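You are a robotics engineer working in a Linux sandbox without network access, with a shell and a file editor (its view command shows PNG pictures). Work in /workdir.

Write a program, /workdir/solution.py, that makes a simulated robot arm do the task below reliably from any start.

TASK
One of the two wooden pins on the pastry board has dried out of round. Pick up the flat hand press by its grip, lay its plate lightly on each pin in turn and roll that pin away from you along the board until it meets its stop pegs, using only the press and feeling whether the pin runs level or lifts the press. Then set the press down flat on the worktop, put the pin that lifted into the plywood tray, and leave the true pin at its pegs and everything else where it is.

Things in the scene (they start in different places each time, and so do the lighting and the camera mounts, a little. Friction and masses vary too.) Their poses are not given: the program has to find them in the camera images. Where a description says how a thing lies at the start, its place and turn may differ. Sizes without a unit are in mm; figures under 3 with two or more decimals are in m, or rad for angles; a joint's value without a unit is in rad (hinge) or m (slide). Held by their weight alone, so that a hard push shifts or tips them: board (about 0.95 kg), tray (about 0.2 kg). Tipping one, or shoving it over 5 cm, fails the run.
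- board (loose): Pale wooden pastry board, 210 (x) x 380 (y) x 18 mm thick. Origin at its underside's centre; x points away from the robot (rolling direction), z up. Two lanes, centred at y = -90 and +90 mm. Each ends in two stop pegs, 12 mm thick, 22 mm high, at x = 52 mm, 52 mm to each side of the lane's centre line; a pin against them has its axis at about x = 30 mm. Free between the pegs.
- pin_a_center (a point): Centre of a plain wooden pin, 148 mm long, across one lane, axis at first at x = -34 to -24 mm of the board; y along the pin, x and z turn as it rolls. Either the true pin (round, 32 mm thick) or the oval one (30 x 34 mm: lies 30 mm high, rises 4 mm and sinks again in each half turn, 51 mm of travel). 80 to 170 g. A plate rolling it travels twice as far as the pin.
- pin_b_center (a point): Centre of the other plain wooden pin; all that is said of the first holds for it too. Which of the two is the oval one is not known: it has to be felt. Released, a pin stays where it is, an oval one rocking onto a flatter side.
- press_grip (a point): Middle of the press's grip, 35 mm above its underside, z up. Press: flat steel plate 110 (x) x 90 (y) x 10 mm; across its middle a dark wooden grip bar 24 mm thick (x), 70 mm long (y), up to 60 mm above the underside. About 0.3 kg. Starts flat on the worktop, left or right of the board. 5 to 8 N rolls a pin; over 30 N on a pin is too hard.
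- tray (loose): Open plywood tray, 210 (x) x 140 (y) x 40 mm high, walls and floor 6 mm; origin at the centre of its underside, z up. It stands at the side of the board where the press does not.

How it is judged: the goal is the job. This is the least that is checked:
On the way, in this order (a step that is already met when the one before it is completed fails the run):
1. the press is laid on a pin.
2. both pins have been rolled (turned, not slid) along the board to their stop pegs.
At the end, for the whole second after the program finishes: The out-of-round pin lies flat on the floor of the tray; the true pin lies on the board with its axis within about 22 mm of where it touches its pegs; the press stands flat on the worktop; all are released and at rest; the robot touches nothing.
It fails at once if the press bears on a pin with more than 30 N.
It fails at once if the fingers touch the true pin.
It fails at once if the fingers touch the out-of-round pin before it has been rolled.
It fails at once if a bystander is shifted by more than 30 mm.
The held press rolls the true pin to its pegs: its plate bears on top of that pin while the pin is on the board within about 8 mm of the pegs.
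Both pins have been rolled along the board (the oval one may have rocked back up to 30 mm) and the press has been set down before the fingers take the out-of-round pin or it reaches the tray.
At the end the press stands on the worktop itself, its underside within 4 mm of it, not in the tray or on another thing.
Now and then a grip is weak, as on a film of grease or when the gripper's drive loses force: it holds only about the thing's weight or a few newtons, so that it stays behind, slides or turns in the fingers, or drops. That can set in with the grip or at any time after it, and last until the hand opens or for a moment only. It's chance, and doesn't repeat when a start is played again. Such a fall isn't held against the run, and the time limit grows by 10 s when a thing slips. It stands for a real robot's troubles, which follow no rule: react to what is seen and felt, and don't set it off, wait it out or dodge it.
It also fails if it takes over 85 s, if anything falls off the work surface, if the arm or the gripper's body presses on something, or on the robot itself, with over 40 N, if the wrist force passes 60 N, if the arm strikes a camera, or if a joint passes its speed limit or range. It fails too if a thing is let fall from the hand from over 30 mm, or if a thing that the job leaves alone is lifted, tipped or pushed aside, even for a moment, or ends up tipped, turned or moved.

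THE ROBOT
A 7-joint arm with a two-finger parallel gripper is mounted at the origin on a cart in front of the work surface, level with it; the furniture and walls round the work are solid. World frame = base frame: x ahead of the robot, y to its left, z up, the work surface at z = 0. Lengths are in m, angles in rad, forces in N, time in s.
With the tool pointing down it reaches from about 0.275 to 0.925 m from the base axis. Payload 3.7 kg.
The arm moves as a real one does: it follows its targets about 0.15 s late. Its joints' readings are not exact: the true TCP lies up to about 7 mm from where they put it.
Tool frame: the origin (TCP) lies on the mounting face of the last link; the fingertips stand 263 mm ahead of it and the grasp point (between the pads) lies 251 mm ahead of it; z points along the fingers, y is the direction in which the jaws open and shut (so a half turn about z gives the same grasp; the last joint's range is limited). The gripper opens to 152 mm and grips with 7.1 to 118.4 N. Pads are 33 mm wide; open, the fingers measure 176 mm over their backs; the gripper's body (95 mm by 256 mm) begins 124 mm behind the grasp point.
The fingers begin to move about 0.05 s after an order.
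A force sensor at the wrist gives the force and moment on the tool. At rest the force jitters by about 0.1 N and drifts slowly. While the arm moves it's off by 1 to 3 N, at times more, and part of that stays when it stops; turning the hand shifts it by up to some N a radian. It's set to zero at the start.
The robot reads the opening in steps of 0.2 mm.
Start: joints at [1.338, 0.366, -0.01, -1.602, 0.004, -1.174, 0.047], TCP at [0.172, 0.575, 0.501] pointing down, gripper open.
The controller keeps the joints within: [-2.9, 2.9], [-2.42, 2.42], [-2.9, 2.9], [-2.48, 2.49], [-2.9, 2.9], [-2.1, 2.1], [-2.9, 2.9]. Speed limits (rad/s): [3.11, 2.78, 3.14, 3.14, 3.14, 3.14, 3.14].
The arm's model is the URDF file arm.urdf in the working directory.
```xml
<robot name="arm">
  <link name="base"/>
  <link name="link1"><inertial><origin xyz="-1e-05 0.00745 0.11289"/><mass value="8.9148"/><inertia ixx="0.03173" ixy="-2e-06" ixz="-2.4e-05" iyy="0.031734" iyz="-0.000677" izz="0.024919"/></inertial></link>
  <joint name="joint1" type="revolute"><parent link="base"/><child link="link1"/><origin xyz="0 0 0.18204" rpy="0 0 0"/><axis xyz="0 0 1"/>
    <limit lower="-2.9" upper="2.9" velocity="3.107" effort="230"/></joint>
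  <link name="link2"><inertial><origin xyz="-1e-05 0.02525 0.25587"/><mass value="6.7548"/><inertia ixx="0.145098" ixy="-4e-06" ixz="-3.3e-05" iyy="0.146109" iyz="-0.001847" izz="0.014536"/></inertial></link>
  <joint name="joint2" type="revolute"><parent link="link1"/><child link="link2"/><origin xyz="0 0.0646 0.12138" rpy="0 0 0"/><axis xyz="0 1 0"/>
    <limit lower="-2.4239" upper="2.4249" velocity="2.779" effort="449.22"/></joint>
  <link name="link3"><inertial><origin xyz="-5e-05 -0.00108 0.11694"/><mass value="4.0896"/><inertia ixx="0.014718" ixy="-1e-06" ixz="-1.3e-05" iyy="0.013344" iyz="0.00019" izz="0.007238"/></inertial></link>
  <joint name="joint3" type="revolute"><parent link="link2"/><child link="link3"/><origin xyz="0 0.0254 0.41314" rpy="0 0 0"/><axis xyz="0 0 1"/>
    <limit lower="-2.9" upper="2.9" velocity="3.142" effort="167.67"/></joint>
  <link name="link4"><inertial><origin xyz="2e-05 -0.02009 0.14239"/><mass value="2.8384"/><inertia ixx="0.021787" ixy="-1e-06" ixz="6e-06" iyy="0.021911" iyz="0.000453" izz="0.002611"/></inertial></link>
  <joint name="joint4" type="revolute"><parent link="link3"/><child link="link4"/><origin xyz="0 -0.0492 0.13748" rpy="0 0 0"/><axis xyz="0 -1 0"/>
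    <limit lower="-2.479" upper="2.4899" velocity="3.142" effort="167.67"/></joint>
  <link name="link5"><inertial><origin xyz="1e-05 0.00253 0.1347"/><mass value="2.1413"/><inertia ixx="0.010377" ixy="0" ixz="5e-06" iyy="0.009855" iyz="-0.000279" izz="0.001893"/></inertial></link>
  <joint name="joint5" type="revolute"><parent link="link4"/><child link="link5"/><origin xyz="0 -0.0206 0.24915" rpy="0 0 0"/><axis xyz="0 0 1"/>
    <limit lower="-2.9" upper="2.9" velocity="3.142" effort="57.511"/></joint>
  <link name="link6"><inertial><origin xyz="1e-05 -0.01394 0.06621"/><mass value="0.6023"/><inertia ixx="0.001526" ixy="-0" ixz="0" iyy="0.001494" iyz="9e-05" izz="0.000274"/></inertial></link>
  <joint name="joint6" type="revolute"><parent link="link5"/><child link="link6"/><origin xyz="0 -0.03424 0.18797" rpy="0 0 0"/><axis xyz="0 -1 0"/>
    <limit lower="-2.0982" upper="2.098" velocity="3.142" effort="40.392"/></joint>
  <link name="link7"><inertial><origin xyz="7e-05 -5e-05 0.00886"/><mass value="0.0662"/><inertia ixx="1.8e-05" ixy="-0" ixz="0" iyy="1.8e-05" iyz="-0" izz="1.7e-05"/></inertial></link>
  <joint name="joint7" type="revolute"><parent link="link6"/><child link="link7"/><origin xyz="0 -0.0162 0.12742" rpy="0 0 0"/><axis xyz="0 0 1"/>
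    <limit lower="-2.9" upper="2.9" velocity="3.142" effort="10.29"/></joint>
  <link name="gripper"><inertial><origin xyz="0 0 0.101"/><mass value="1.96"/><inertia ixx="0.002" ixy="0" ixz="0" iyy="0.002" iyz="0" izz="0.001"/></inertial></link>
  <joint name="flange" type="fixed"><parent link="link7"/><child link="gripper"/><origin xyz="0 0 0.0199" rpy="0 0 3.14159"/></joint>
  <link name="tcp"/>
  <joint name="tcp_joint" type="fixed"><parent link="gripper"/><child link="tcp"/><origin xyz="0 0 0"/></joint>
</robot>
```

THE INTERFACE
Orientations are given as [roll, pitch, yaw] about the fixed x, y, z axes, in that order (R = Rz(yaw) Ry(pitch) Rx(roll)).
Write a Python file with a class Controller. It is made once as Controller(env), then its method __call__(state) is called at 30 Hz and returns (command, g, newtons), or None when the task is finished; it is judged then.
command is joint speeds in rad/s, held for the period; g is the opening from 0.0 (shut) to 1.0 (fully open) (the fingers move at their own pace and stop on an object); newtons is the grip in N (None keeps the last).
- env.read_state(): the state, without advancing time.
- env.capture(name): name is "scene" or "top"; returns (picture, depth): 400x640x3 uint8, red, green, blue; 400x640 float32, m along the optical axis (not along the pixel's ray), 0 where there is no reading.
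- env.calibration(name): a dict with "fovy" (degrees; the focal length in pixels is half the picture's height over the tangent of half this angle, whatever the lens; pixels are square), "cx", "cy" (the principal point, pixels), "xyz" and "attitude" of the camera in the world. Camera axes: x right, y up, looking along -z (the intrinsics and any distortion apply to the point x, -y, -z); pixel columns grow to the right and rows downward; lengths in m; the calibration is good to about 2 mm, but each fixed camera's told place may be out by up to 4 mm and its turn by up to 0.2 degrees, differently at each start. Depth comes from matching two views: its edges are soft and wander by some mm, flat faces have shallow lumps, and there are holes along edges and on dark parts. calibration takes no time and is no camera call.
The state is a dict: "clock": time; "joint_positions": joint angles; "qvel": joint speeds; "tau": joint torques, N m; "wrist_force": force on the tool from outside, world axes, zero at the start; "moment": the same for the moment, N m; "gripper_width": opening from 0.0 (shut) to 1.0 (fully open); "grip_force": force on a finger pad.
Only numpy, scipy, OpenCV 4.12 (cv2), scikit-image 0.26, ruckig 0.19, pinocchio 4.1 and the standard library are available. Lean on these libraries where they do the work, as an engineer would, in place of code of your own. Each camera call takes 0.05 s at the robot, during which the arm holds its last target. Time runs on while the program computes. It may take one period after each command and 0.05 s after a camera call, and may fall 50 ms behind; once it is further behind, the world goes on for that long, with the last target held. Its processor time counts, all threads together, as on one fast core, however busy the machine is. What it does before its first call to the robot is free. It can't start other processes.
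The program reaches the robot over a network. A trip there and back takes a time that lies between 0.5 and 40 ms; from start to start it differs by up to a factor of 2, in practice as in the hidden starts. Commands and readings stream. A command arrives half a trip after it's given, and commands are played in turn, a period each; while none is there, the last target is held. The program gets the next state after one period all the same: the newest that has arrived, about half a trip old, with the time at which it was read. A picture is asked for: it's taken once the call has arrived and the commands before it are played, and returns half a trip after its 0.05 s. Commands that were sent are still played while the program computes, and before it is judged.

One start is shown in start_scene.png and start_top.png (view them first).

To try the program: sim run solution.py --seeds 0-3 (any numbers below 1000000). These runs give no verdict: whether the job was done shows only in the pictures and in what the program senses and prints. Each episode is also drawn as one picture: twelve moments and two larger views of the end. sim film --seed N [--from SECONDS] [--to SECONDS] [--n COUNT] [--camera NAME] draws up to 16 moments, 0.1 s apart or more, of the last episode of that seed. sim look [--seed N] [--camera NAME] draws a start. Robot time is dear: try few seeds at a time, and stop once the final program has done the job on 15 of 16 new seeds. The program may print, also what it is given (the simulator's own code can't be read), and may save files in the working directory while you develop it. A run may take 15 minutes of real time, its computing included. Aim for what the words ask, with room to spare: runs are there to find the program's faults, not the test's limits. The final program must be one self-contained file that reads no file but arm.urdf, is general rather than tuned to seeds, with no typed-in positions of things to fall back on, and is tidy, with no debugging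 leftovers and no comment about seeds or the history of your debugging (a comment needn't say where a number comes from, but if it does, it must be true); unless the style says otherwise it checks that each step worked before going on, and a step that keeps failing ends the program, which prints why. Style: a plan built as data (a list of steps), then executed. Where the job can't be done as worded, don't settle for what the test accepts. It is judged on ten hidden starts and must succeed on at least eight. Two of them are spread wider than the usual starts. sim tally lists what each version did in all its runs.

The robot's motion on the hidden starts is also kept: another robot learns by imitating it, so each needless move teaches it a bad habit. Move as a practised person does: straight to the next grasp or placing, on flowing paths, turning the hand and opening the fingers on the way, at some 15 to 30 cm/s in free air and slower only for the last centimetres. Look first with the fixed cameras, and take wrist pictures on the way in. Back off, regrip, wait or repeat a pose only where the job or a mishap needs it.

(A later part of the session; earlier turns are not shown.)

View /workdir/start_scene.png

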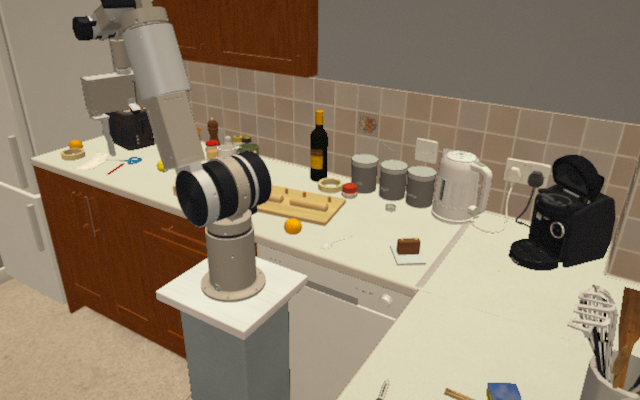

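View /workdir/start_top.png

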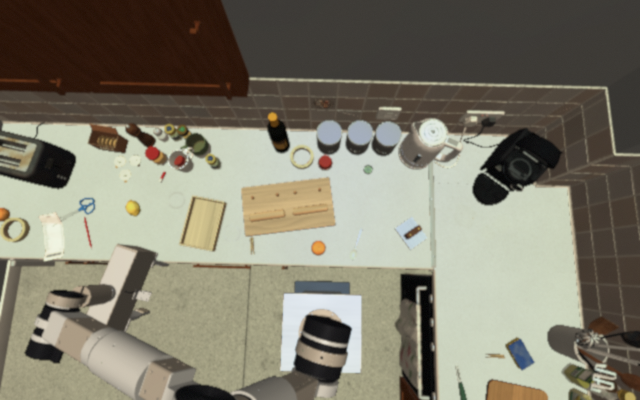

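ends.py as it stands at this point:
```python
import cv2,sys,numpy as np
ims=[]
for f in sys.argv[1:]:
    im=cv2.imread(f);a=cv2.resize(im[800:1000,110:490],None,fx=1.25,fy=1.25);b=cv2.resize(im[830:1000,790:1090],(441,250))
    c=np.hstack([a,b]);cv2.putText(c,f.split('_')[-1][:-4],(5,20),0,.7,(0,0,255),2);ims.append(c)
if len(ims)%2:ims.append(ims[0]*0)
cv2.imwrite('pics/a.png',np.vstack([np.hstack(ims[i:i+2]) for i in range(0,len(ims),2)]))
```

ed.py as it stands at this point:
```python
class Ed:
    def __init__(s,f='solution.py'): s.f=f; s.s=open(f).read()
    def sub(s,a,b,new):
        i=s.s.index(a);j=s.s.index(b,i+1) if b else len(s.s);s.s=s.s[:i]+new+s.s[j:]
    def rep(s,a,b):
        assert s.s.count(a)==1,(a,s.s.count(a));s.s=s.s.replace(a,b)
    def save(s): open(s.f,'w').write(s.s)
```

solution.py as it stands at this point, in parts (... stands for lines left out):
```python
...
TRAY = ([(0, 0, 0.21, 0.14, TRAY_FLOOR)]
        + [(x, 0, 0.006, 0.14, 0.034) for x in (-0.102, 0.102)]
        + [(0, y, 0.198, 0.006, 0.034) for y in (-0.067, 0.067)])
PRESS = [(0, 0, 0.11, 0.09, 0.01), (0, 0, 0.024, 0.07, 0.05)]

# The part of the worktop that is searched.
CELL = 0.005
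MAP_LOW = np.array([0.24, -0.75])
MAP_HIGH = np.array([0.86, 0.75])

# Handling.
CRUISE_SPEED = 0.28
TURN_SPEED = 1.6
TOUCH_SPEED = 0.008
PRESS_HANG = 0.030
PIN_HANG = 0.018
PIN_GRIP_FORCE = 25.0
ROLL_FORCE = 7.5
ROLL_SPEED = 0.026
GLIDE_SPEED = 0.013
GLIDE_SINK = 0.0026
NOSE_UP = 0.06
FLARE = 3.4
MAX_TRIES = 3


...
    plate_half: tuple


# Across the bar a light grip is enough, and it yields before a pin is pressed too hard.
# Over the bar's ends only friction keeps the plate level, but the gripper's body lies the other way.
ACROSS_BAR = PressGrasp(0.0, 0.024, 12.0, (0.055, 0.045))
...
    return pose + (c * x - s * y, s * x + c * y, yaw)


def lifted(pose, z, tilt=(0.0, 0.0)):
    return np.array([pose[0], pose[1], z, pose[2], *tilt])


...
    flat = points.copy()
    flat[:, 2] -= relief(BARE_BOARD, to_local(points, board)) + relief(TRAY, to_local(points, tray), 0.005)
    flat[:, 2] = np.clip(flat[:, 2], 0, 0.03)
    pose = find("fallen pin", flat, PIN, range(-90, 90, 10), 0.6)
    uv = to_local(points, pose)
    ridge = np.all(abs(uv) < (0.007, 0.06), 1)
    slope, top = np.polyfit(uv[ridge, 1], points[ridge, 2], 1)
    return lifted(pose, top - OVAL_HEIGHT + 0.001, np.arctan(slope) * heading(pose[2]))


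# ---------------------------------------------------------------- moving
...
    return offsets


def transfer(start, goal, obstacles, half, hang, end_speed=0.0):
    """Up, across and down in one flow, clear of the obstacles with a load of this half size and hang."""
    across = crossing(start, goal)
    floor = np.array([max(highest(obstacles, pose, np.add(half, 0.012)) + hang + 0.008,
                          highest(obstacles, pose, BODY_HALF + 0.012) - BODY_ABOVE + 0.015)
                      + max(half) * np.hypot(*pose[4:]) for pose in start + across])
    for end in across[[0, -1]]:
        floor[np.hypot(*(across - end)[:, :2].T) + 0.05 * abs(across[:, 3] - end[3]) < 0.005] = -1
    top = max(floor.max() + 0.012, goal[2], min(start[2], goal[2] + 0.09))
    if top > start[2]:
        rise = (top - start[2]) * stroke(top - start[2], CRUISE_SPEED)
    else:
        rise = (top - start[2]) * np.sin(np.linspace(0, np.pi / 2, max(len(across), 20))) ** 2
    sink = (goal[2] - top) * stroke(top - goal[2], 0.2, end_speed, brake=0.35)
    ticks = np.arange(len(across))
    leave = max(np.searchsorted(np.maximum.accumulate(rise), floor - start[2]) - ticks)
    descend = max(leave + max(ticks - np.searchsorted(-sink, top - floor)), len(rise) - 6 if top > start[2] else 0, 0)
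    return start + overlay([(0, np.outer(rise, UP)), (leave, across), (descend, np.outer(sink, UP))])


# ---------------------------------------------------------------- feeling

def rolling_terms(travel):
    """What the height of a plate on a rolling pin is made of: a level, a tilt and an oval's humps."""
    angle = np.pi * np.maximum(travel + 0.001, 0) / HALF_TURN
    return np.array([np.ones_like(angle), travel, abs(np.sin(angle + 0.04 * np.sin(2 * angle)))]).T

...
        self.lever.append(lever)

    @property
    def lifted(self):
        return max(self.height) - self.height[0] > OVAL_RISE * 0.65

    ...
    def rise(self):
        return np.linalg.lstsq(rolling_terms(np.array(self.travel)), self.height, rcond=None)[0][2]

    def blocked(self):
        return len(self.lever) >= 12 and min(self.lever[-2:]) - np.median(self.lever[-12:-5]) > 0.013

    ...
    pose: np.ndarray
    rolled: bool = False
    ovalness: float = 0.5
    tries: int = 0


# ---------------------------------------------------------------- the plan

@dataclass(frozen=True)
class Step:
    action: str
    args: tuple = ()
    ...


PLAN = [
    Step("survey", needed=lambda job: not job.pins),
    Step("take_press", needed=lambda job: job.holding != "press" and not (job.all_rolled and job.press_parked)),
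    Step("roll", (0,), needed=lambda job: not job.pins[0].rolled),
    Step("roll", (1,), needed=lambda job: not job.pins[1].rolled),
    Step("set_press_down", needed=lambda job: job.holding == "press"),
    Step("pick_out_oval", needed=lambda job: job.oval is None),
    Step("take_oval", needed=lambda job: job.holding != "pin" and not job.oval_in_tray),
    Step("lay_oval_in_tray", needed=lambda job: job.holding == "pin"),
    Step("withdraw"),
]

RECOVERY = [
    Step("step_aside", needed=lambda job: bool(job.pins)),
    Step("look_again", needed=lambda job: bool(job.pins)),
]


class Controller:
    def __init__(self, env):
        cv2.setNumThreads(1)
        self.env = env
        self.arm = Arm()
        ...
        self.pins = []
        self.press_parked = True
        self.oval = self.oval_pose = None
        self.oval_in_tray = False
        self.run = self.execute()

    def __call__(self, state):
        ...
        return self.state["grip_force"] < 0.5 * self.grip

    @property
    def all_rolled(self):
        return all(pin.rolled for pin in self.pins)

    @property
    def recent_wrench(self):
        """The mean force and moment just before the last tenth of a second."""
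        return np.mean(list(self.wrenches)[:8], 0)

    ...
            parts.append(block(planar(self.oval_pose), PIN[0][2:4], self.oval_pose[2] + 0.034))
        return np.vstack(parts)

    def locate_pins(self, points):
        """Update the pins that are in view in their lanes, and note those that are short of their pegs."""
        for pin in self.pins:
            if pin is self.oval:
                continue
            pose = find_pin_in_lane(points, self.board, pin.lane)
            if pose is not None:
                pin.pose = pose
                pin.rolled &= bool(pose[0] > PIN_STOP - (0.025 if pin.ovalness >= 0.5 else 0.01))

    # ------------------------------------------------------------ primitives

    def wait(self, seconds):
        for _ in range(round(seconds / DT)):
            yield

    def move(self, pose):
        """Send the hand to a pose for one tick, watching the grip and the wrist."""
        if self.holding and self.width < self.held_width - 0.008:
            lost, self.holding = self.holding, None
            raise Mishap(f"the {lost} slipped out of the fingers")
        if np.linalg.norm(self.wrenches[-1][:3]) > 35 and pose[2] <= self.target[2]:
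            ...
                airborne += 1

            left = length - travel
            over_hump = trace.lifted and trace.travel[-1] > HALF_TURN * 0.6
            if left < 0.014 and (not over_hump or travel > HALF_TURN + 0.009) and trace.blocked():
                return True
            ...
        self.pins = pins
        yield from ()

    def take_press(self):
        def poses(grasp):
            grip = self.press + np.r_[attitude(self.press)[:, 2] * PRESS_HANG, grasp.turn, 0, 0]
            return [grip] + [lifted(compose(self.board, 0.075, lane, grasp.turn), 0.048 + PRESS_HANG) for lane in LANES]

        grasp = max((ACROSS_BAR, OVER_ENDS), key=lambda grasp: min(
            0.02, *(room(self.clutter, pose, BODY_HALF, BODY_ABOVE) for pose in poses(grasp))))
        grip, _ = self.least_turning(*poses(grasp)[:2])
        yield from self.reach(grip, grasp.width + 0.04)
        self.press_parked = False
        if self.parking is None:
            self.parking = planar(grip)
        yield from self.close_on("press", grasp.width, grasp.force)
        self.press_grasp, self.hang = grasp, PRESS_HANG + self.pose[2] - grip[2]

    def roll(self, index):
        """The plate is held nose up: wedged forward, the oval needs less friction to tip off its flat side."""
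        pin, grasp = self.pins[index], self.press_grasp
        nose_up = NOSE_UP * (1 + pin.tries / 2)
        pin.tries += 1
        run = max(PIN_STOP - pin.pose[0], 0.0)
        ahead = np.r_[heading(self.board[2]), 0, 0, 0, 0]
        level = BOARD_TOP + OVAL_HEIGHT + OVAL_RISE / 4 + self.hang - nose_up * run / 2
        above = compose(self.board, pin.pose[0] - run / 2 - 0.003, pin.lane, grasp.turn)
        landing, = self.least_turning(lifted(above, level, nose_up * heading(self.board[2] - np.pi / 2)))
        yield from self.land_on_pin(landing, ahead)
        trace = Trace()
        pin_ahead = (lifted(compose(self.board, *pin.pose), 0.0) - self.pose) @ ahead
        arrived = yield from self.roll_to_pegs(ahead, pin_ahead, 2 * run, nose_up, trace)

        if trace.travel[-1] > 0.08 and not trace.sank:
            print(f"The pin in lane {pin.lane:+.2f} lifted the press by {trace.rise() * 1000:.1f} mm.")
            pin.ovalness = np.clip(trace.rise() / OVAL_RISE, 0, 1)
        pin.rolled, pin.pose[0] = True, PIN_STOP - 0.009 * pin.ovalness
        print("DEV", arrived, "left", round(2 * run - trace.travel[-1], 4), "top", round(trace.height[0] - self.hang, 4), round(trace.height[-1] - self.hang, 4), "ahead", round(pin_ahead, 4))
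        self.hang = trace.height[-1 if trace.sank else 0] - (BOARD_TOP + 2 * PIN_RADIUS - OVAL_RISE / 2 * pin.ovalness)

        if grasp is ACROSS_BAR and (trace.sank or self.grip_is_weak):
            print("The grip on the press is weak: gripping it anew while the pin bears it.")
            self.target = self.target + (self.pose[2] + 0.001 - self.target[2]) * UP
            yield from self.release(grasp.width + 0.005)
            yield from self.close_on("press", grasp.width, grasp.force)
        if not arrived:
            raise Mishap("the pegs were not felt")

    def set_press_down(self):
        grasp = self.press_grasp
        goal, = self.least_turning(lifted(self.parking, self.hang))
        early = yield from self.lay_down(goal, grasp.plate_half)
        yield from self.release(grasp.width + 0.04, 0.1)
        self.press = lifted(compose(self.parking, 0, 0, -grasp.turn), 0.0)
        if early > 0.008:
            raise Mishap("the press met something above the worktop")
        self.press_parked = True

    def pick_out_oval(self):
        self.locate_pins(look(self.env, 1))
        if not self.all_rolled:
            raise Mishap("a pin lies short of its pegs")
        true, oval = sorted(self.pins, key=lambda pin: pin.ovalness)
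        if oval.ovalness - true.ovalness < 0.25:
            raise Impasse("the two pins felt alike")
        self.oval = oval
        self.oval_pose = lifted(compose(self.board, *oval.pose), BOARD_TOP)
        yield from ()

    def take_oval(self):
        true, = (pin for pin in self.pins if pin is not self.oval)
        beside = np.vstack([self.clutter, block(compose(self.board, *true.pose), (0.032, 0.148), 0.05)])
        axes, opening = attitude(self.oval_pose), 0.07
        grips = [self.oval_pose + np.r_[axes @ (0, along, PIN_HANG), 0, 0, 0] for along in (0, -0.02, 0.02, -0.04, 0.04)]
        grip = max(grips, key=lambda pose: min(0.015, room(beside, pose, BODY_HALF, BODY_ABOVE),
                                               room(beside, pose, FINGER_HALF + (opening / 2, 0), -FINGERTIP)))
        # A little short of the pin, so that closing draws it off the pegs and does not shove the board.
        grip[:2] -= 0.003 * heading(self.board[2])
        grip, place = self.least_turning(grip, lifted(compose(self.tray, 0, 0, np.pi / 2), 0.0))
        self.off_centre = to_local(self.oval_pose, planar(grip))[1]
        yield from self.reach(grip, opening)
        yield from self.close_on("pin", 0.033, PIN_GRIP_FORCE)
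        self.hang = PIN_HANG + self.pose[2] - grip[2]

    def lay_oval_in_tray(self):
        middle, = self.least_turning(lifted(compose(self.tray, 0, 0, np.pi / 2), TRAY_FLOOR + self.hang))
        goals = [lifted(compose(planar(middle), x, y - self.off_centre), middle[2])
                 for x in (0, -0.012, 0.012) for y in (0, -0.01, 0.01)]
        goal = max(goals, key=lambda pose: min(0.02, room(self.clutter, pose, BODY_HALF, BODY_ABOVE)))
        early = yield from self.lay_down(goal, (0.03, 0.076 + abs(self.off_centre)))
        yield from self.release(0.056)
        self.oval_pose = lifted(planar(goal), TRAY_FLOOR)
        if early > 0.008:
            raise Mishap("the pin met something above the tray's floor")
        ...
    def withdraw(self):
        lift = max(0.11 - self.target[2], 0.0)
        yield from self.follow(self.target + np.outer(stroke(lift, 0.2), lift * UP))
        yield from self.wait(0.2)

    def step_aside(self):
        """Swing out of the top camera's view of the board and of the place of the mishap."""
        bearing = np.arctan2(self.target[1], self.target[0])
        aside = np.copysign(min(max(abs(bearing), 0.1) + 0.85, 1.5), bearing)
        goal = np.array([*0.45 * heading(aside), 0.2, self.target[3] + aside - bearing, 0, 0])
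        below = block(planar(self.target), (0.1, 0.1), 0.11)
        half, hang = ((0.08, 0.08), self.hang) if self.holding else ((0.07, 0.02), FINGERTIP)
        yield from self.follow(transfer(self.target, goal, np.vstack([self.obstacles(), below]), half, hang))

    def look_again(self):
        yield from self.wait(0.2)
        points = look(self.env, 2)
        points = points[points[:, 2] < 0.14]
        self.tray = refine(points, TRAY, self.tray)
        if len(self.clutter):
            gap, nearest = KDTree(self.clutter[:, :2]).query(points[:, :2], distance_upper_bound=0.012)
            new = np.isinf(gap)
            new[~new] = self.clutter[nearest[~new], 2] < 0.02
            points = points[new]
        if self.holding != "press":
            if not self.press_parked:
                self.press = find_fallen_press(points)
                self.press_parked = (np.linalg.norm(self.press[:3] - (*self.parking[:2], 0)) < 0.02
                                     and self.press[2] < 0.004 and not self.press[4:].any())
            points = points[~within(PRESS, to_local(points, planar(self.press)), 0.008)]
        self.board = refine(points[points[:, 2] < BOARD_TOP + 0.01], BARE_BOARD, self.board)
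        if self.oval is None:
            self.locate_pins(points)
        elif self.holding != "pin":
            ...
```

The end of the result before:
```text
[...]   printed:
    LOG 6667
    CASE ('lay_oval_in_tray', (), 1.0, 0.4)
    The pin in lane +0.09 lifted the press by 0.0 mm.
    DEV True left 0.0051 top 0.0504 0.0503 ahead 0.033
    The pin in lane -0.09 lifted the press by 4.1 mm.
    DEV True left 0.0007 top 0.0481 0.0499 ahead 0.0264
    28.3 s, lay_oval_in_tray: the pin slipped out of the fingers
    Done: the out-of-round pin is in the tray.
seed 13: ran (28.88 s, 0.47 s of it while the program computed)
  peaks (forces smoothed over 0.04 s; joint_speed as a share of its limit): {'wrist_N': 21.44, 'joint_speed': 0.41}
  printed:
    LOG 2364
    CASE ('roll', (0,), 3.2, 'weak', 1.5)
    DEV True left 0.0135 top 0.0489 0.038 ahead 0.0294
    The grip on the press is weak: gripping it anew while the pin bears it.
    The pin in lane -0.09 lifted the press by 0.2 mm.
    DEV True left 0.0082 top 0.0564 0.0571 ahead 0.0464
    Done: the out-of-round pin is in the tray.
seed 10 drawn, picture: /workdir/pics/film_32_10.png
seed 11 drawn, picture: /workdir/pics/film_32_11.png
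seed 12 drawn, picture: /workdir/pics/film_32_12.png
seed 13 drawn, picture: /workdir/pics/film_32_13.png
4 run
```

```bash
cd /workdir; python3 plot.py data/log_2364.pkl 5 21 pics/q.png; cat > shots.py <<'E'
import pickle,cv2,sys,viz,numpy as np
ims=[]
for k in sys.argv[1:]:
    S=pickle.load(open(f'data/shots_{k}.pkl','rb'));idx=[0]+[i for i in range(2,len(S))]
    row=[viz.ortho(S[i][1],S[i][2][0],.02,.28,.75,-.55,.55,.002)[...,::-1] for i in (0,min(3,len(S)-1),len(S)-1)]
    ims.append(np.hstack(row))
cv2.imwrite('pics/b.png',np.vstack(ims))
E
python3 shots.py 9347 4832 6667 2364; python3 ends.py pics/film_32_*.png
```

View /workdir/pics/q.png

View /workdir/pics/b.png

View /workdir/pics/a.png

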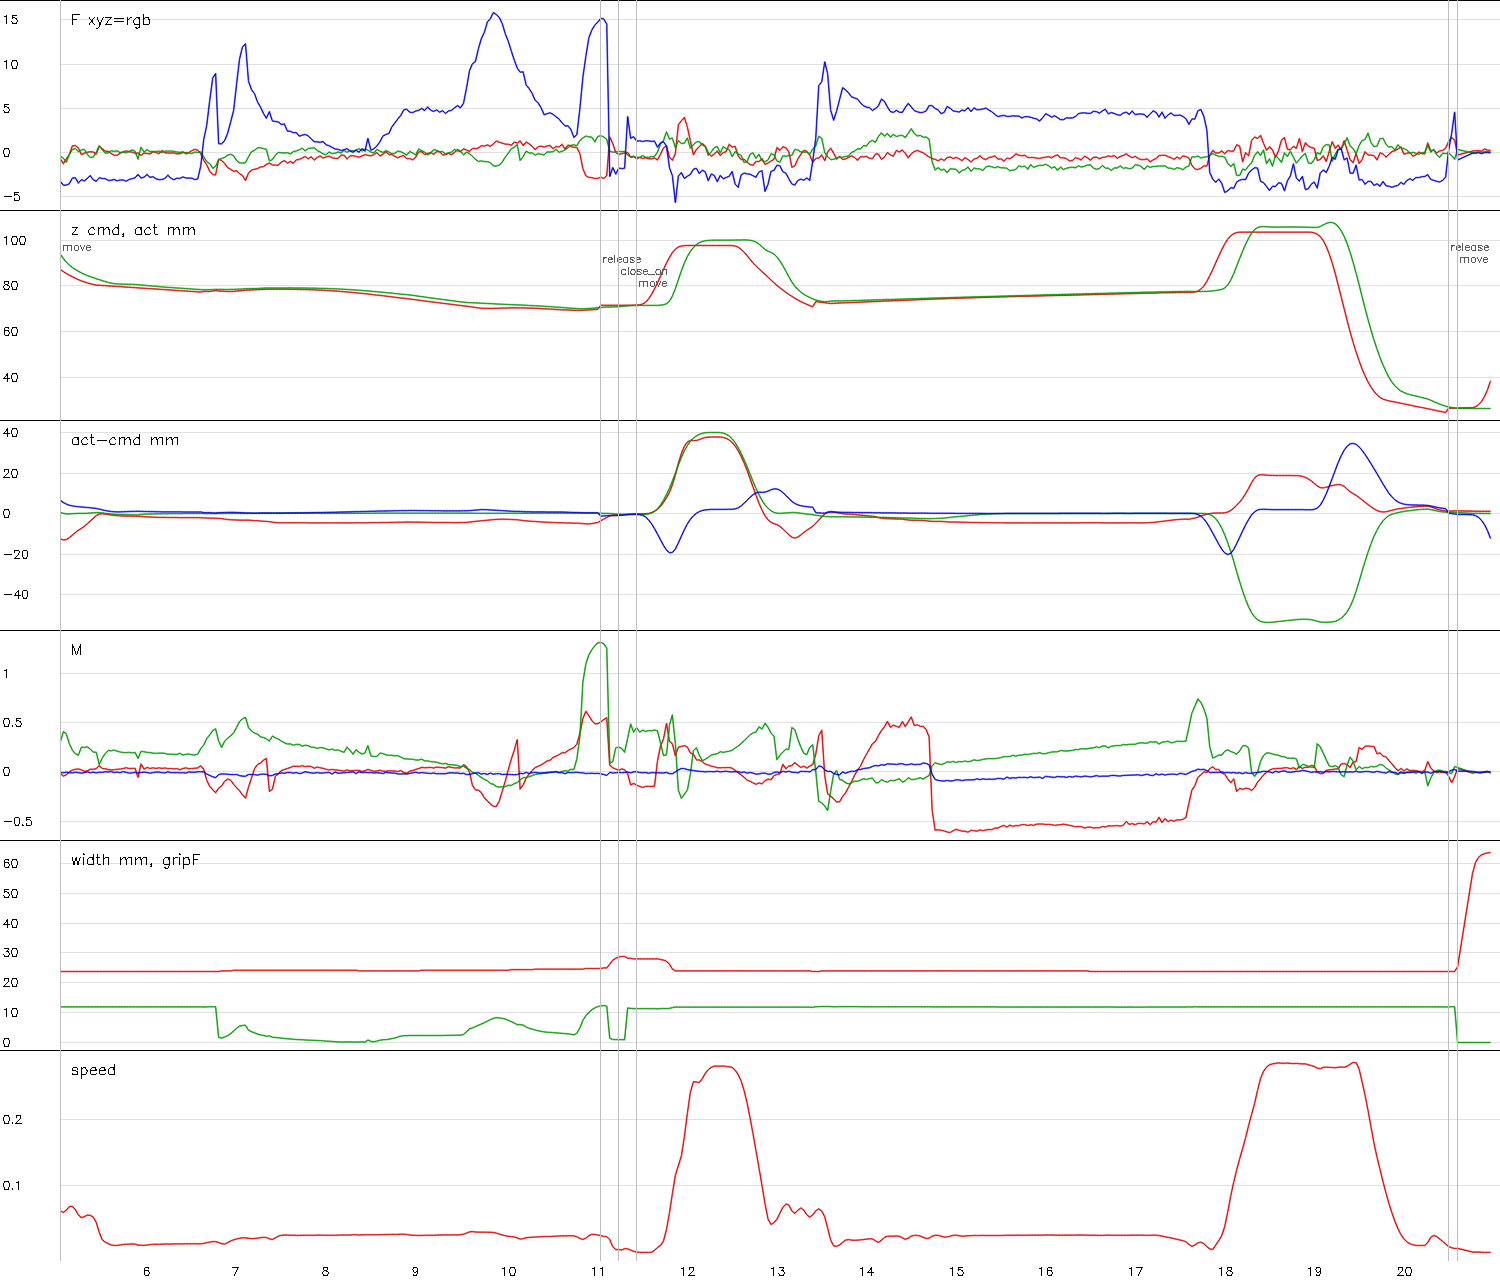

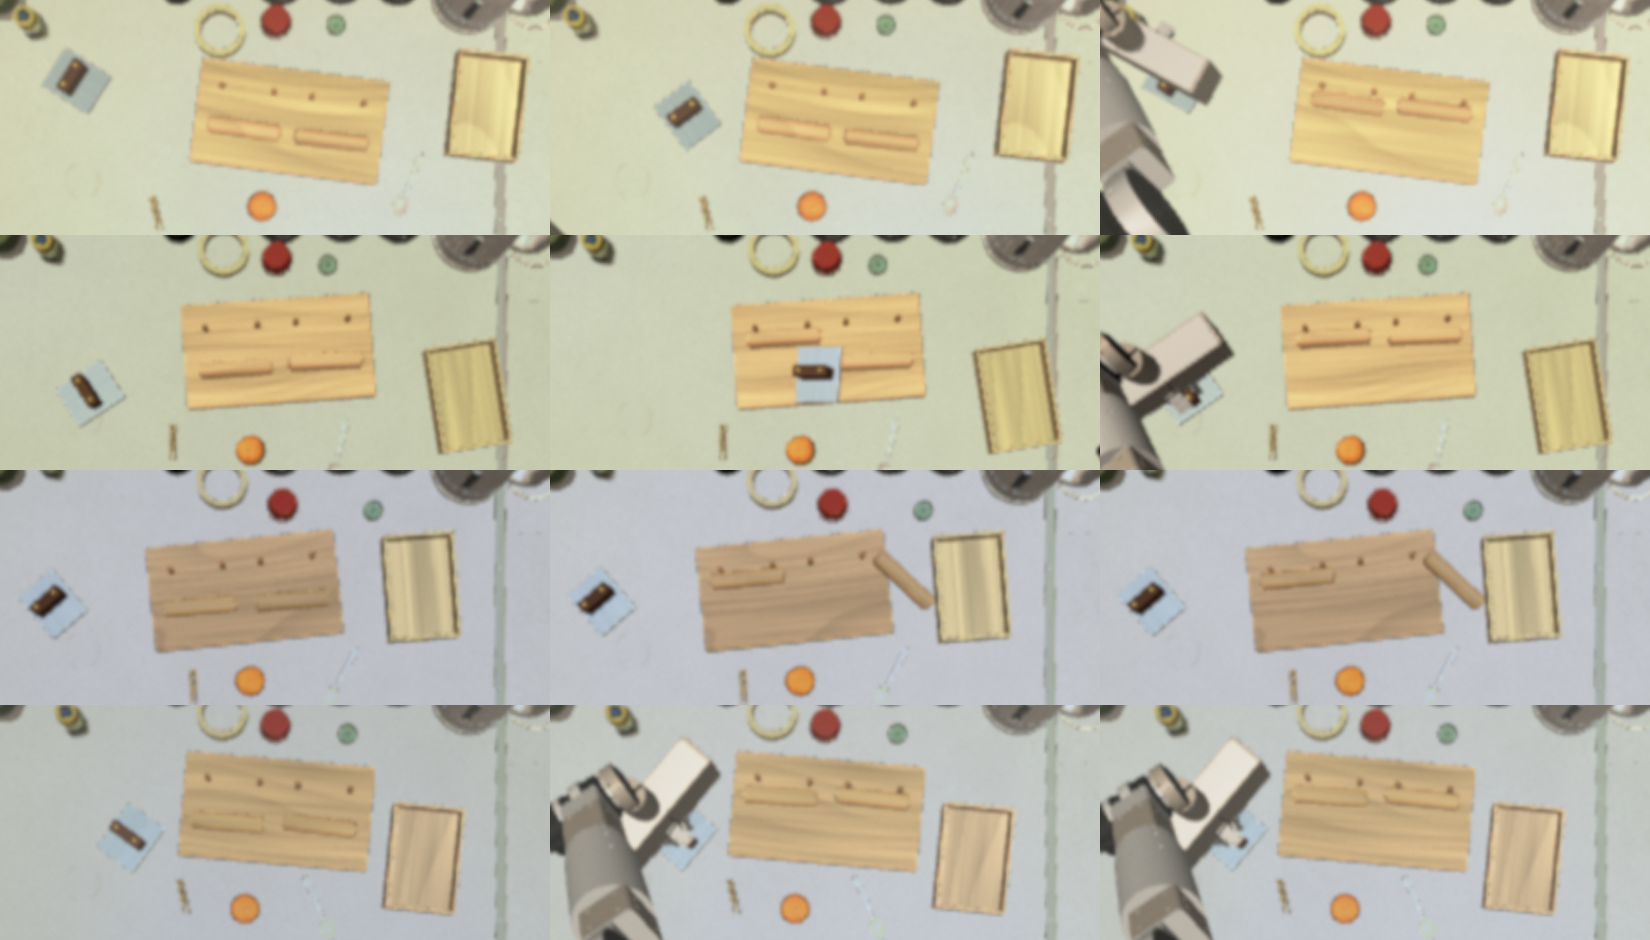

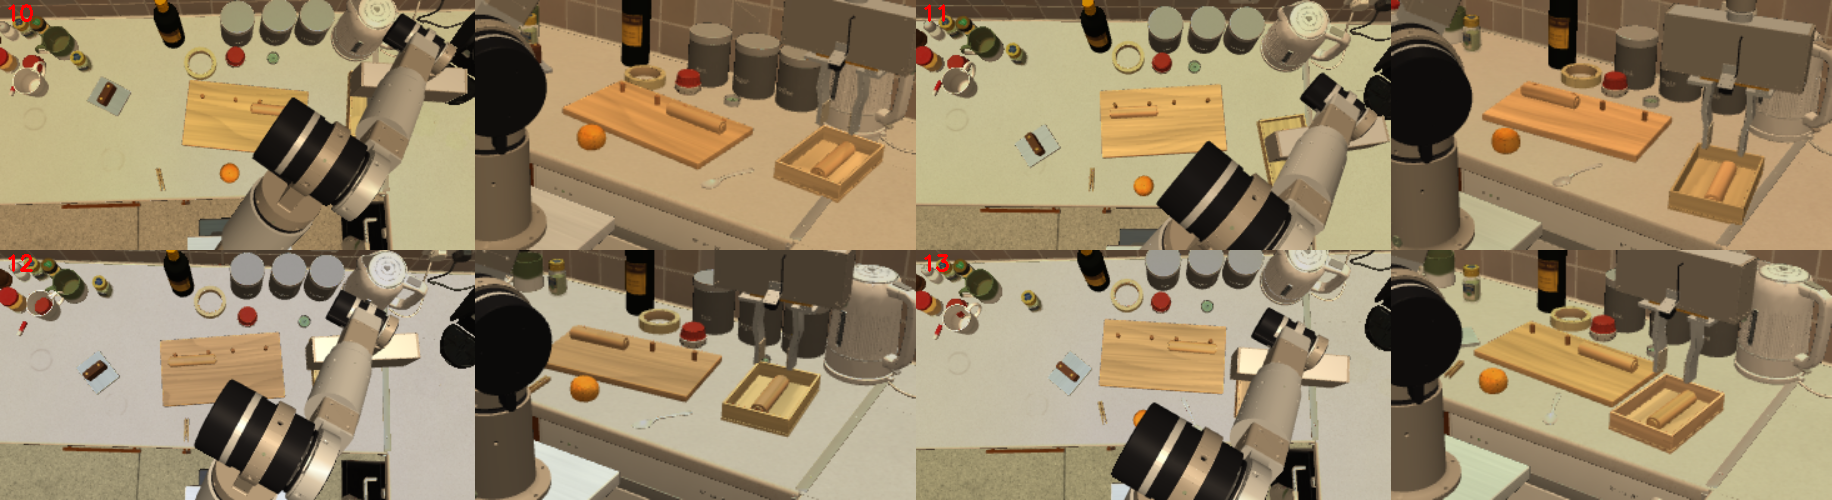

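```bash
cd /workdir; python3 - <<'E'
from ed import Ed
e=Ed()
e.sub('def transfer','# ---------------------------------------------------------------- feeling','''def transfer(start, goal, obstacles, half, hang, end_speed=0.0):
    """Up, across and down in one flow, clear of the obstacles with a load of this half size and hang."""
    def lowest_allowed(pose):
        load = max(highest(obstacles, pose, np.add(half, 0.012)), LITTER_HEIGHT) + hang + 0.008
        body = highest(obstacles, pose, BODY_HALF + 0.012) - BODY_ABOVE + 0.015
        return max(load, body) + max(half) * np.hypot(*pose[4:])

    across = crossing(start, goal)
    floor = np.array([lowest_allowed(pose) for pose in start + across])
    # At both ends the hand may be low. A reversing shoulder makes it rise later than it is told.
    for end, slack in ((across[0], 0.002), (across[-1], 0.003)):
        floor[np.hypot(*(across - end)[:, :2].T) + 0.05 * abs(across[:, 3] - end[3]) < slack] = -1
    top = max(floor.max() + 0.012, goal[2], min(start[2], goal[2] + 0.09))
    if top > start[2]:
        rise = (top - start[2]) * stroke(top - start[2], CRUISE_SPEED)
    else:
        rise = (top - start[2]) * np.sin(np.linspace(0, np.pi / 2, max(len(across), 20))) ** 2
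    sink = (goal[2] - top) * stroke(top - goal[2], 0.2, end_speed, brake=0.35)
    ticks = np.arange(len(across))
    leave = max(np.searchsorted(np.maximum.accumulate(rise), floor - start[2]) - ticks)
    descend = max(leave + max(ticks - np.searchsorted(-sink, top - floor)), len(rise) - 6 if top > start[2] else 0)
    return start + overlay([(0, np.outer(rise, UP)), (leave, across), (descend, np.outer(sink, UP))])


''')
e.rep('PRESS = [(0, 0, 0.11, 0.09, 0.01), (0, 0, 0.024, 0.07, 0.05)]\n','PRESS = [(0, 0, 0.11, 0.09, 0.01), (0, 0, 0.024, 0.07, 0.05)]\nPEGS = [(0.052, lane + y) for lane in LANES for y in (-0.052, 0.052)]\n')
e.rep('# The part of the worktop that is searched.\n','# The part of the worktop that is searched, and how high a thing may be that the depth camera misses.\n')
e.rep('MAP_HIGH = np.array([0.86, 0.75])\n','MAP_HIGH = np.array([0.86, 0.75])\nLITTER_HEIGHT = 0.025\n')
e.rep('PRESS_HANG = 0.030\n','FINGER_GAP = 0.023\nPRESS_HANG = 0.030\n')
e.rep('it yields before a pin is pressed too hard.','it yields if the plate is pressed hard.')
e.sub('    @property\n    def lifted','    def blocked','''    @property
    def uneven(self):
        return np.ptp(self.height) > OVAL_RISE / 2

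    @property
    def sank(self):
        """Whether the press has slid up in the fingers."""
        return self.height[-1] < self.height[0] - 0.003

    def ovalness(self):
        """1 for a pin that lifted the press by an oval's rise, 0 for one that ran level.

        Where a slip has spoilt the heights the lever tells: over an oval's hump it falls.
        """
        travel = np.array(self.travel)
        if self.sank:
            hump = travel < 0.9 * HALF_TURN
            return np.clip(0.5 - np.polyfit(travel[hump], np.array(self.lever)[hump], 1)[0], 0, 1)
        return np.clip(np.linalg.lstsq(rolling_terms(travel), self.height, rcond=None)[0][2] / OVAL_RISE, 0, 1)

''')
e.rep('over_hump = trace.lifted and','over_hump = trace.uneven and')
e.sub('PLAN = [','class Controller','''PLAN = [
    Step("survey", needed=lambda job: not job.pins),
    Step("take_press", needed=lambda job: job.to_roll(0) or job.to_roll(1) or not job.press_parked),
    Step("roll", (0,), needed=lambda job: job.to_roll(0)),
    Step("roll", (1,), needed=lambda job: job.to_roll(1)),
    Step("set_press_down", needed=lambda job: job.holding == "press"),
    Step("pick_out_oval", needed=lambda job: job.oval is None),
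    Step("take_oval", needed=lambda job: job.holding != "pin" and not job.oval_in_tray),
    Step("lay_oval_in_tray", needed=lambda job: job.holding == "pin"),
    Step("withdraw"),
]

RECOVERY = [
    Step("set_press_down", needed=lambda job: job.holding == "press"),
    Step("step_aside", needed=lambda job: bool(job.pins)),
    Step("look_again", needed=lambda job: bool(job.pins)),
]


''')
e.sub('    @property\n    def all_rolled','    @property\n    def recent','''    @property
    def true_pin(self):
        return next(pin for pin in self.pins if pin is not self.oval)

    def to_roll(self, index):
        """Whether a pin is to be rolled now. A loose oval goes to the tray first: it may be in the way."""
        return not self.pins[index].rolled and (self.oval is None or self.oval_in_tray)

''')
e.sub('    def locate_pins','    # ------------------------------------------------------------ primitives','''    def locate_pins(self, points):
        """Update the pins that are in view in their lanes."""
        for pin in self.pins:
            pose = find_pin_in_lane(points, self.board, pin.lane)
            if pose is not None:
                pin.seen_at(pose)

    def locate_fallen_oval(self, points):
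        """Find both pins anywhere. The true one is the one that lies most nearly as it did."""
        first = find_fallen_pin(points, self.board, self.tray)
        second = find_fallen_pin(points[~within(PIN, to_local(points, planar(first)), 0.006)], self.board, self.tray)
        was = compose(self.board, *self.true_pin.pose)
        true, oval = sorted((first, second), key=lambda pose: (
            np.hypot(*(pose[:2] - was[:2])) + 0.1 * abs(np.sin(pose[3] - was[2])) + 2 * abs(pose[2] - BOARD_TOP)))
        self.true_pin.seen_at(np.r_[to_local(true, self.board), np.arctan(np.tan(true[3] - self.board[2]))])
        ends = np.array([compose(planar(oval), 0, y) for y in (-0.07, 0.07)])
        self.oval_in_tray = within(TRAY, to_local(ends, self.tray), 0).all() and oval[2] < TRAY_FLOOR + 0.008
        self.oval_pose = oval

''')
e.rep('''    tries: int = 0
''','''    tries: int = 0

    def seen_at(self, pose):
        """Take a new pose in the board's frame. An oval may have rocked back from its pegs."""
        self.pose = pose
        self.rolled &= bool(pose[0] > PIN_STOP - (0.025 if self.ovalness >= 0.5 else 0.012))
''')
e.rep('''    return lifted(pose, top - OVAL_HEIGHT + 0.001, np.arctan(slope) * heading(pose[2]))''','''    tilt = np.arctan(slope) * (abs(slope) > 0.08)
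    return lifted(pose, max(top - OVAL_HEIGHT, 0.0), tilt * heading(pose[2]))''')
e.rep('''    ridge = np.all(abs(uv) < (0.007, 0.06), 1)
''','''    ridge = np.all(abs(uv) < (0.007, 0.06), 1)
    if ridge.sum() < 20:
        raise Mishap("too little of a pin is to be seen")
''').__class__
e.rep('find("fallen pin"','find("pin"')
e.sub('    def take_press','    def pick_out_oval','''    def take_press(self):
        def poses(grasp):
            grip = self.press + np.r_[attitude(self.press)[:, 2] * PRESS_HANG, grasp.turn, 0, 0]
            ends = [compose(self.board, 0.075, lane, grasp.turn) for lane in LANES]
            return [grip] + [lifted(end, BOARD_TOP + OVAL_HEIGHT + PRESS_HANG) for end in ends]

        grasp = max((ACROSS_BAR, OVER_ENDS), key=lambda grasp: min(
            0.02, *(room(self.clutter, pose, BODY_HALF, BODY_ABOVE) for pose in poses(grasp))))
        grip, _ = self.least_turning(*poses(grasp)[:2])
        if self.parking is None:
            self.parking = planar(grip)
        self.press_parked = False
        yield from self.reach(grip, grasp.width + 2 * FINGER_GAP)
        yield from self.close_on("press", grasp.width, grasp.force)
        self.press_grasp, self.hang = grasp, PRESS_HANG + self.pose[2] - grip[2]

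    def roll(self, index):
        """The plate is held nose up: wedged forward, the oval needs less friction to tip off its flat side."""
        pin, grasp = self.pins[index], self.press_grasp
        nose_up = NOSE_UP * min(1 + pin.tries / 2, 2)
        pin.tries += 1
        run = np.clip(PIN_STOP - pin.pose[0], 0.0, LONGEST_RUN)
        ahead = np.r_[heading(self.board[2]), 0, 0, 0, 0]
        above = compose(self.board, pin.pose[0] - run / 2 - 0.003, pin.lane, grasp.turn)
        for _ in range(2):
            level = BOARD_TOP + OVAL_HEIGHT + OVAL_RISE / 4 + self.hang - nose_up * run / 2
            landing, = self.least_turning(lifted(above, level, nose_up * heading(self.board[2] - np.pi / 2)))
            yield from self.land_on_pin(landing, ahead)
            pin_ahead = (lifted(compose(self.board, *pin.pose), 0.0) - self.pose) @ ahead
            if pin_ahead - run > -0.046:
                break
            print("The plate met the pin too late to roll it all the way: laying it on again.")
            self.hang += self.pose[2] - level
        trace = Trace()
        arrived = yield from self.roll_to_pegs(ahead, pin_ahead, 2 * run, nose_up, trace)

        if trace.travel[-1] > 0.8 * HALF_TURN:
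            pin.ovalness = trace.ovalness()
            print(f"The pin in lane {pin.lane:+.2f} feels {pin.ovalness:.0%} oval.")
        pin.rolled, pin.pose[0] = True, PIN_STOP - 0.009 * pin.ovalness
        print("DEV", arrived, "left", round(2 * run - trace.travel[-1], 4), "top", round(trace.height[0] - self.hang, 4), round(trace.height[-1] - self.hang, 4), "ahead", round(pin_ahead, 4))
        pin_top = BOARD_TOP + 2 * PIN_RADIUS - OVAL_RISE / 2 * pin.ovalness
        self.hang = max(trace.height[-1 if trace.sank else 0] - pin_top, PRESS[0][4] + FINGERTIP + 0.002)

        if trace.sank or self.grip_is_weak:
            if grasp is OVER_ENDS:
                raise Mishap("the press slid in the fingers")
            print("The grip on the press is weak: gripping it anew while the pin bears it.")
            self.target = self.target + (self.pose[2] + 0.001 - self.target[2]) * UP
            yield from self.release(grasp.width + 0.004)
            yield from self.close_on("press", grasp.width, grasp.force)
            self.held_width = grasp.width
        if not arrived:
            raise Mishap("the pegs were not felt")

    def set_press_down(self):
        grasp = self.press_grasp
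        goal, = self.least_turning(lifted(self.parking, self.hang))
        self.grip = ACROSS_BAR.force
        early = yield from self.lay_down(goal, grasp.plate_half)
        yield from self.release(grasp.width + 2 * FINGER_GAP, 0.1)
        self.press = lifted(compose(self.parking, 0, 0, -grasp.turn), 0.0)
        if early > 0.01:
            raise Mishap("the press met something above the worktop")
        self.press_parked = True

''')
e.rep('NOSE_UP = 0.06\n','NOSE_UP = 0.06\nLONGEST_RUN = 0.068\n')
e.rep('        if not self.all_rolled:','        if not all(pin.rolled for pin in self.pins):')
e.sub('    def take_oval','    def lay_oval','''    def take_oval(self):
        beside = np.vstack([self.clutter, block(self.board, BOARD[0][2:4], BOARD_TOP),
                            block(compose(self.board, *self.true_pin.pose), (0.032, 0.148), BOARD_TOP + 0.032),
                            *(block(compose(self.board, *peg), (0.012, 0.012), BOARD_TOP + 0.022) for peg in PEGS),
                            *(block(compose(self.tray, *wall[:2]), wall[2:4], 0.04) for wall in TRAY[1:])])

        def roominess(option):
            pose, opening = option
            return min(0.015, room(beside, pose, BODY_HALF, BODY_ABOVE),
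                       3 * room(beside, pose, FINGER_HALF + (opening / 2, 0), -FINGERTIP))

        axes = attitude(self.oval_pose)
        grip, opening = max(((self.oval_pose + np.r_[axes @ (0, along, PIN_HANG), 0, 0, 0], 0.034 + 2 * gap)
                             for gap in (FINGER_GAP, 0.012) for along in (0, -0.02, 0.02, -0.04, 0.04)), key=roominess)
        # A little short of the pin, so that closing draws it off the pegs and does not shove the board.
        grip[:2] -= 0.003 * heading(self.board[2])
        grip, _ = self.least_turning(grip, lifted(compose(self.tray, 0, 0, np.pi / 2), 0.0))
        self.off_centre = to_local(self.oval_pose, planar(grip))[1]
        yield from self.reach(grip, opening)
        yield from self.close_on("pin", 0.033, PIN_GRIP_FORCE)
        self.hang = PIN_HANG + self.pose[2] - grip[2]

''')
e.rep('        self.oval_in_tray = False\n','        self.off_centre, self.oval_in_tray = 0.0, False\n')
e.rep('''        yield from self.wait(0.2)

    def step_aside''','''        yield from self.wait(0.2)
        if not self.true_pin.rolled:
            raise Mishap("the true pin has been knocked off its pegs")

    def step_aside''')
e.sub('        half, hang = ((0.08','    def look_again','''        half, hang = ((0.08, 0.08), self.hang) if self.holding else ((0.07, 0.02), FINGERTIP)
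        yield from self.follow(transfer(self.target, goal, np.vstack([self.obstacles(), below]), half, hang))

''')
e.sub('    def look_again',None,'''    def look_again(self):
        yield from self.wait(0.2)
        points = look(self.env, 2)
        points = points[points[:, 2] < 0.14]
        self.tray = refine(points, TRAY, self.tray)
        tall = KDTree(self.clutter[self.clutter[:, 2] > 0.02, :2])
        points = points[np.isinf(tall.query(points[:, :2], distance_upper_bound=0.012)[0])]
        if not self.press_parked:
            self.press = find_fallen_press(points)
            self.press_parked = (np.hypot(*(self.press[:2] - self.parking[:2])) < 0.03
                                 and self.press[2] < 0.004 and not self.press[4:].any())
        points = points[~within(PRESS, to_local(points, planar(self.press)), 0.008)]
        self.board = refine(points[points[:, 2] < BOARD_TOP + 0.01], BARE_BOARD, self.board)
        if self.oval is None:
            self.locate_pins(points)
        elif self.holding is None:
            self.locate_fallen_oval(points)
''')
e.save()
E
cat > kin.py <<'E'
# offline: ideal robot, wide random layouts, real clutter; checks IK, limits, speeds
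from solution import *
import solution,fake,io,contextlib
class C(Controller):
    def survey(s):
        yield from super().survey()
        r=s.r;s.board=np.array([r.uniform(.43,.58),r.uniform(-.14,.14),r.uniform(-.35,.35)]);sd=r.choice([-1,1])
        s.press=lifted([r.uniform(.33,.6),s.board[1]+sd*r.uniform(.28,.45),r.uniform(-1.57,1.57)],0);s.tray=np.array([r.uniform(.38,.62),s.board[1]-sd*r.uniform(.3,.48),r.uniform(-.5,.5)])
        s.scenery=s.clutter
    def touches(s):
        z=s.target[2];return z<(s.hang+.047 if s.target[4:].any() else s.hang+(.006 if s.holding=='pin' else 0))
    def roll_to_pegs(s,ahead,pa,length,nu,trace):
        s.n+=1
        for t in np.arange(0,length,.0008):
            trace.add(t,.08+(s.n==1)*.004*rolling_terms(t)[2],0);yield from s.move(s.target+.0008*ahead)
        return True
    def locate_pins(s,p):pass
W=[]
for k in range(60):
    c=C(fake.Env(k%8));c.r=np.random.default_rng(k);c.n=0;st=dict(c.state);q=st['joint_positions'].copy();err=vm=q4=q7=0;vc=0;out=io.StringIO();t=0;zm=0;last=c.target
    with contextlib.redirect_stdout(out):
      while True:
        r=c(st)
        if r is None:break
        q=q+r[0]*DT;t+=DT;w=r[1] if r[1]>0 else ((.033 if c.oval else (.07 if r[2]>30 or c.holding and c.held_width>.05 else .024))/.152)
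        st=dict(st,joint_positions=q,gripper_width=w,grip_force=r[2],clock=t)
        err=max(err,np.linalg.norm((c.arm.pose(q)-c.target)[:3]));vm=max(vm,abs(r[0]).max());q4=max(q4,abs(q[3]));q7=max(q7,abs(q[6]));zm=max(zm,c.target[2]);vc=max(vc,np.linalg.norm((c.target-last)[:3])*30);last=c.target
    W.append((err,vm,q4,q7,zm,vc,t))
    if err>.001 or 'Done' not in out.getvalue() or vc>.42:print(k,c.board.round(2),c.parking.round(2),np.round(W[-1],3),out.getvalue()[-100:])
print(np.max(W,0).round(3),np.median(W,0).round(3))
E
OMP_NUM_THREADS=1 python3 kin.py
```

```text
5 [ 0.5  -0.07 -0.08] [ 0.34  0.43 -1.86] [ 0.     1.227  2.208  1.247  0.25   0.306 43.367]  something above the worktop
Giving up at set_press_down: the press met something above the worktop

9 [0.5  0.08 0.15] [0.52 0.38 1.13] [ 0.     1.467  2.18   2.101  0.25   0.335 43.433]  something above the worktop
Giving up at set_press_down: the press met something above the worktop

10 [ 0.51 -0.03 -0.11] [0.47 0.22 0.59] [ 1.635  2.2    2.173  2.173  1.267 37.602 56.567] val_in_tray: nothing was felt underneath
Giving up at lay_oval_in_tray: nothing was felt underneath

13 [ 0.5  -0.07 -0.08] [ 0.35  0.54 -1.21] [ 0.     0.973  2.167  0.702  0.25   0.328 44.533]  something above the worktop
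Giving up at set_press_down: the press met something above the worktop

14 [ 0.49  0.03 -0.05] [ 0.5  -0.41 -2.32] [ 0.     1.103  2.198  1.578  0.25   0.331 45.967]  something above the worktop
Giving up at set_press_down: the press met something above the worktop

20 [ 0.49 -0.01 -0.16] [ 0.44 -0.3  -1.26] [ 0.     0.992  2.374  2.331  0.25   0.315 43.967]  something above the worktop
Giving up at set_press_down: the press met something above the worktop

22 [ 0.49 -0.05 -0.04] [ 0.45 -0.53 -2.04] [ 0.     1.614  2.313  2.062  0.25   0.331 47.333]  something above the worktop
Giving up at set_press_down: the press met something above the worktop

24 [ 0.53 -0.03 -0.18] [ 0.48 -0.4  -1.97] [ 0.     1.556  2.341  1.78   0.25   0.354 45.533]  something above the worktop
Giving up at set_press_down: the press met something above the worktop

25 [0.5  0.08 0.15] [ 0.33  0.17 -1.6 ] [ 0.     1.901  2.354  1.888  0.25   0.321 40.267]  something above the worktop
Giving up at set_press_down: the press met something above the worktop

28 [ 0.49 -0.01 -0.16] [ 0.34  0.44 -0.39] [ 0.     1.637  2.135  1.146  0.25   0.321 34.3  ]  something above the worktop
Giving up at set_press_down: the press met something above the worktop

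29 [ 0.5  -0.07 -0.08] [ 0.36  0.29 -0.33] [ 0.     1.211  2.41   2.637  0.25   0.306 42.267]  something above the worktop
Giving up at set_press_down: the press met something above the worktop

31 [ 0.54 -0.02 -0.1 ] [ 0.51 -0.41 -1.41] [ 0.     1.256  2.177  2.126  0.25   0.31  45.267]  something above the worktop
Giving up at set_press_down: the press met something above the worktop

32 [ 0.53 -0.03 -0.18] [ 0.52 -0.43 -1.68] [ 0.     1.777  2.393  2.124  0.25   0.354 46.633]  something above the worktop
Giving up at set_press_down: the press met something above the worktop

33 [0.5  0.08 0.15] [ 0.49 -0.32 -2.34] [ 0.     1.058  2.33   1.568  0.25   0.288 36.4  ]  something above the worktop
Giving up at set_press_down: the press met something above the worktop

34 [ 0.51 -0.03 -0.1 ] [ 0.46 -0.31 -1.95] [2.0000e-03 1.9490e+00 2.4590e+00 2.4740e+00 2.5000e-01 3.0100e-01
 3.9167e+01] et_press_down: the press met something above the worktop
Done: the out-of-round pin is in the tray.

35 [0.52 0.01 0.03] [ 0.36 -0.29 -0.15] [ 0.     1.727  2.375  2.177  0.25   0.306 36.967]  something above the worktop
Giving up at set_press_down: the press met something above the worktop

36 [ 0.49 -0.01 -0.16] [0.51 0.34 0.11] [ 0.     0.763  2.419  2.198  0.25   0.297 35.167]  something above the worktop
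Giving up at set_press_down: the press met something above the worktop

37 [ 0.5  -0.07 -0.08] [ 0.42  0.4  -1.63] [ 0.     1.57   2.276  1.296  0.25   0.308 43.433]  something above the worktop
Giving up at set_press_down: the press met something above the worktop

39 [ 0.54 -0.02 -0.1 ] [ 0.49 -0.4  -1.1 ] [ 0.     0.961  2.315  1.416  0.25   0.31  45.8  ]  something above the worktop
Giving up at set_press_down: the press met something above the worktop

40 [ 0.53 -0.03 -0.18] [ 0.52 -0.38 -0.08] [ 0.     1.076  2.232  2.092  0.25   0.353 46.133]  something above the worktop
Giving up at set_press_down: the press met something above the worktop

43 [0.52 0.01 0.03] [ 0.49 -0.45 -2.35] [ 0.     1.566  2.203  2.     0.25   0.287 38.   ]  something above the worktop
Giving up at set_press_down: the press met something above the worktop

44 [ 0.49 -0.01 -0.16] [ 0.37 -0.49 -1.06] [ 0.     1.129  2.39   2.073  0.25   0.322 46.533]  something above the worktop
Giving up at set_press_down: the press met something above the worktop

45 [ 0.5  -0.07 -0.08] [0.47 0.42 0.93] [ 0.     1.502  2.285  1.96   0.25   0.306 44.367]  something above the worktop
Giving up at set_press_down: the press met something above the worktop

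48 [ 0.53 -0.03 -0.18] [ 0.51 -0.4   0.28] [ 0.     1.202  2.306  2.482  0.25   0.354 46.1  ]  something above the worktop
Giving up at set_press_down: the press met something above the worktop

49 [0.5  0.08 0.15] [0.51 0.31 0.87] [ 0.     1.263  2.334  1.891  0.25   0.328 41.967]  something above the worktop
Giving up at set_press_down: the press met something above the worktop

50 [ 0.51 -0.03 -0.11] [ 0.39 -0.3   0.2 ] [2.0000e-03 2.2000e+00 2.1880e+00 2.7200e+00 2.5000e-01 2.9800e-01
 3.9133e+01] et_press_down: the press met something above the worktop
Done: the out-of-round pin is in the tray.

52 [ 0.49 -0.01 -0.16] [ 0.48  0.47 -0.32] [ 0.     1.478  2.225  1.694  0.25   0.305 35.8  ]  something above the worktop
Giving up at set_press_down: the press met something above the worktop

53 [ 0.5  -0.07 -0.08] [0.36 0.45 1.  ] [ 0.     2.076  2.459  1.648  0.25   0.314 43.433]  something above the worktop
Giving up at set_press_down: the press met something above the worktop

54 [ 0.49  0.03 -0.05] [0.35 0.36 0.53] [ 0.     1.736  2.406  2.653  0.25   0.31  34.467]  something above the worktop
Giving up at set_press_down: the press met something above the worktop

56 [ 0.52 -0.07 -0.18] [0.48 0.18 0.33] [ 0.     0.939  2.236  2.422  0.25   0.297 34.3  ]  something above the worktop
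Giving up at set_press_down: the press met something above the worktop

57 [0.5  0.08 0.15] [ 0.44  0.3  -0.22] [ 0.     1.095  2.257  2.457  0.25   0.331 41.8  ]  something above the worktop
Giving up at set_press_down: the press met something above the worktop

[ 1.635  2.2    2.459  2.72   1.267 37.602 56.567] [ 0.     1.479  2.286  1.996  0.25   0.31  41.417]
```

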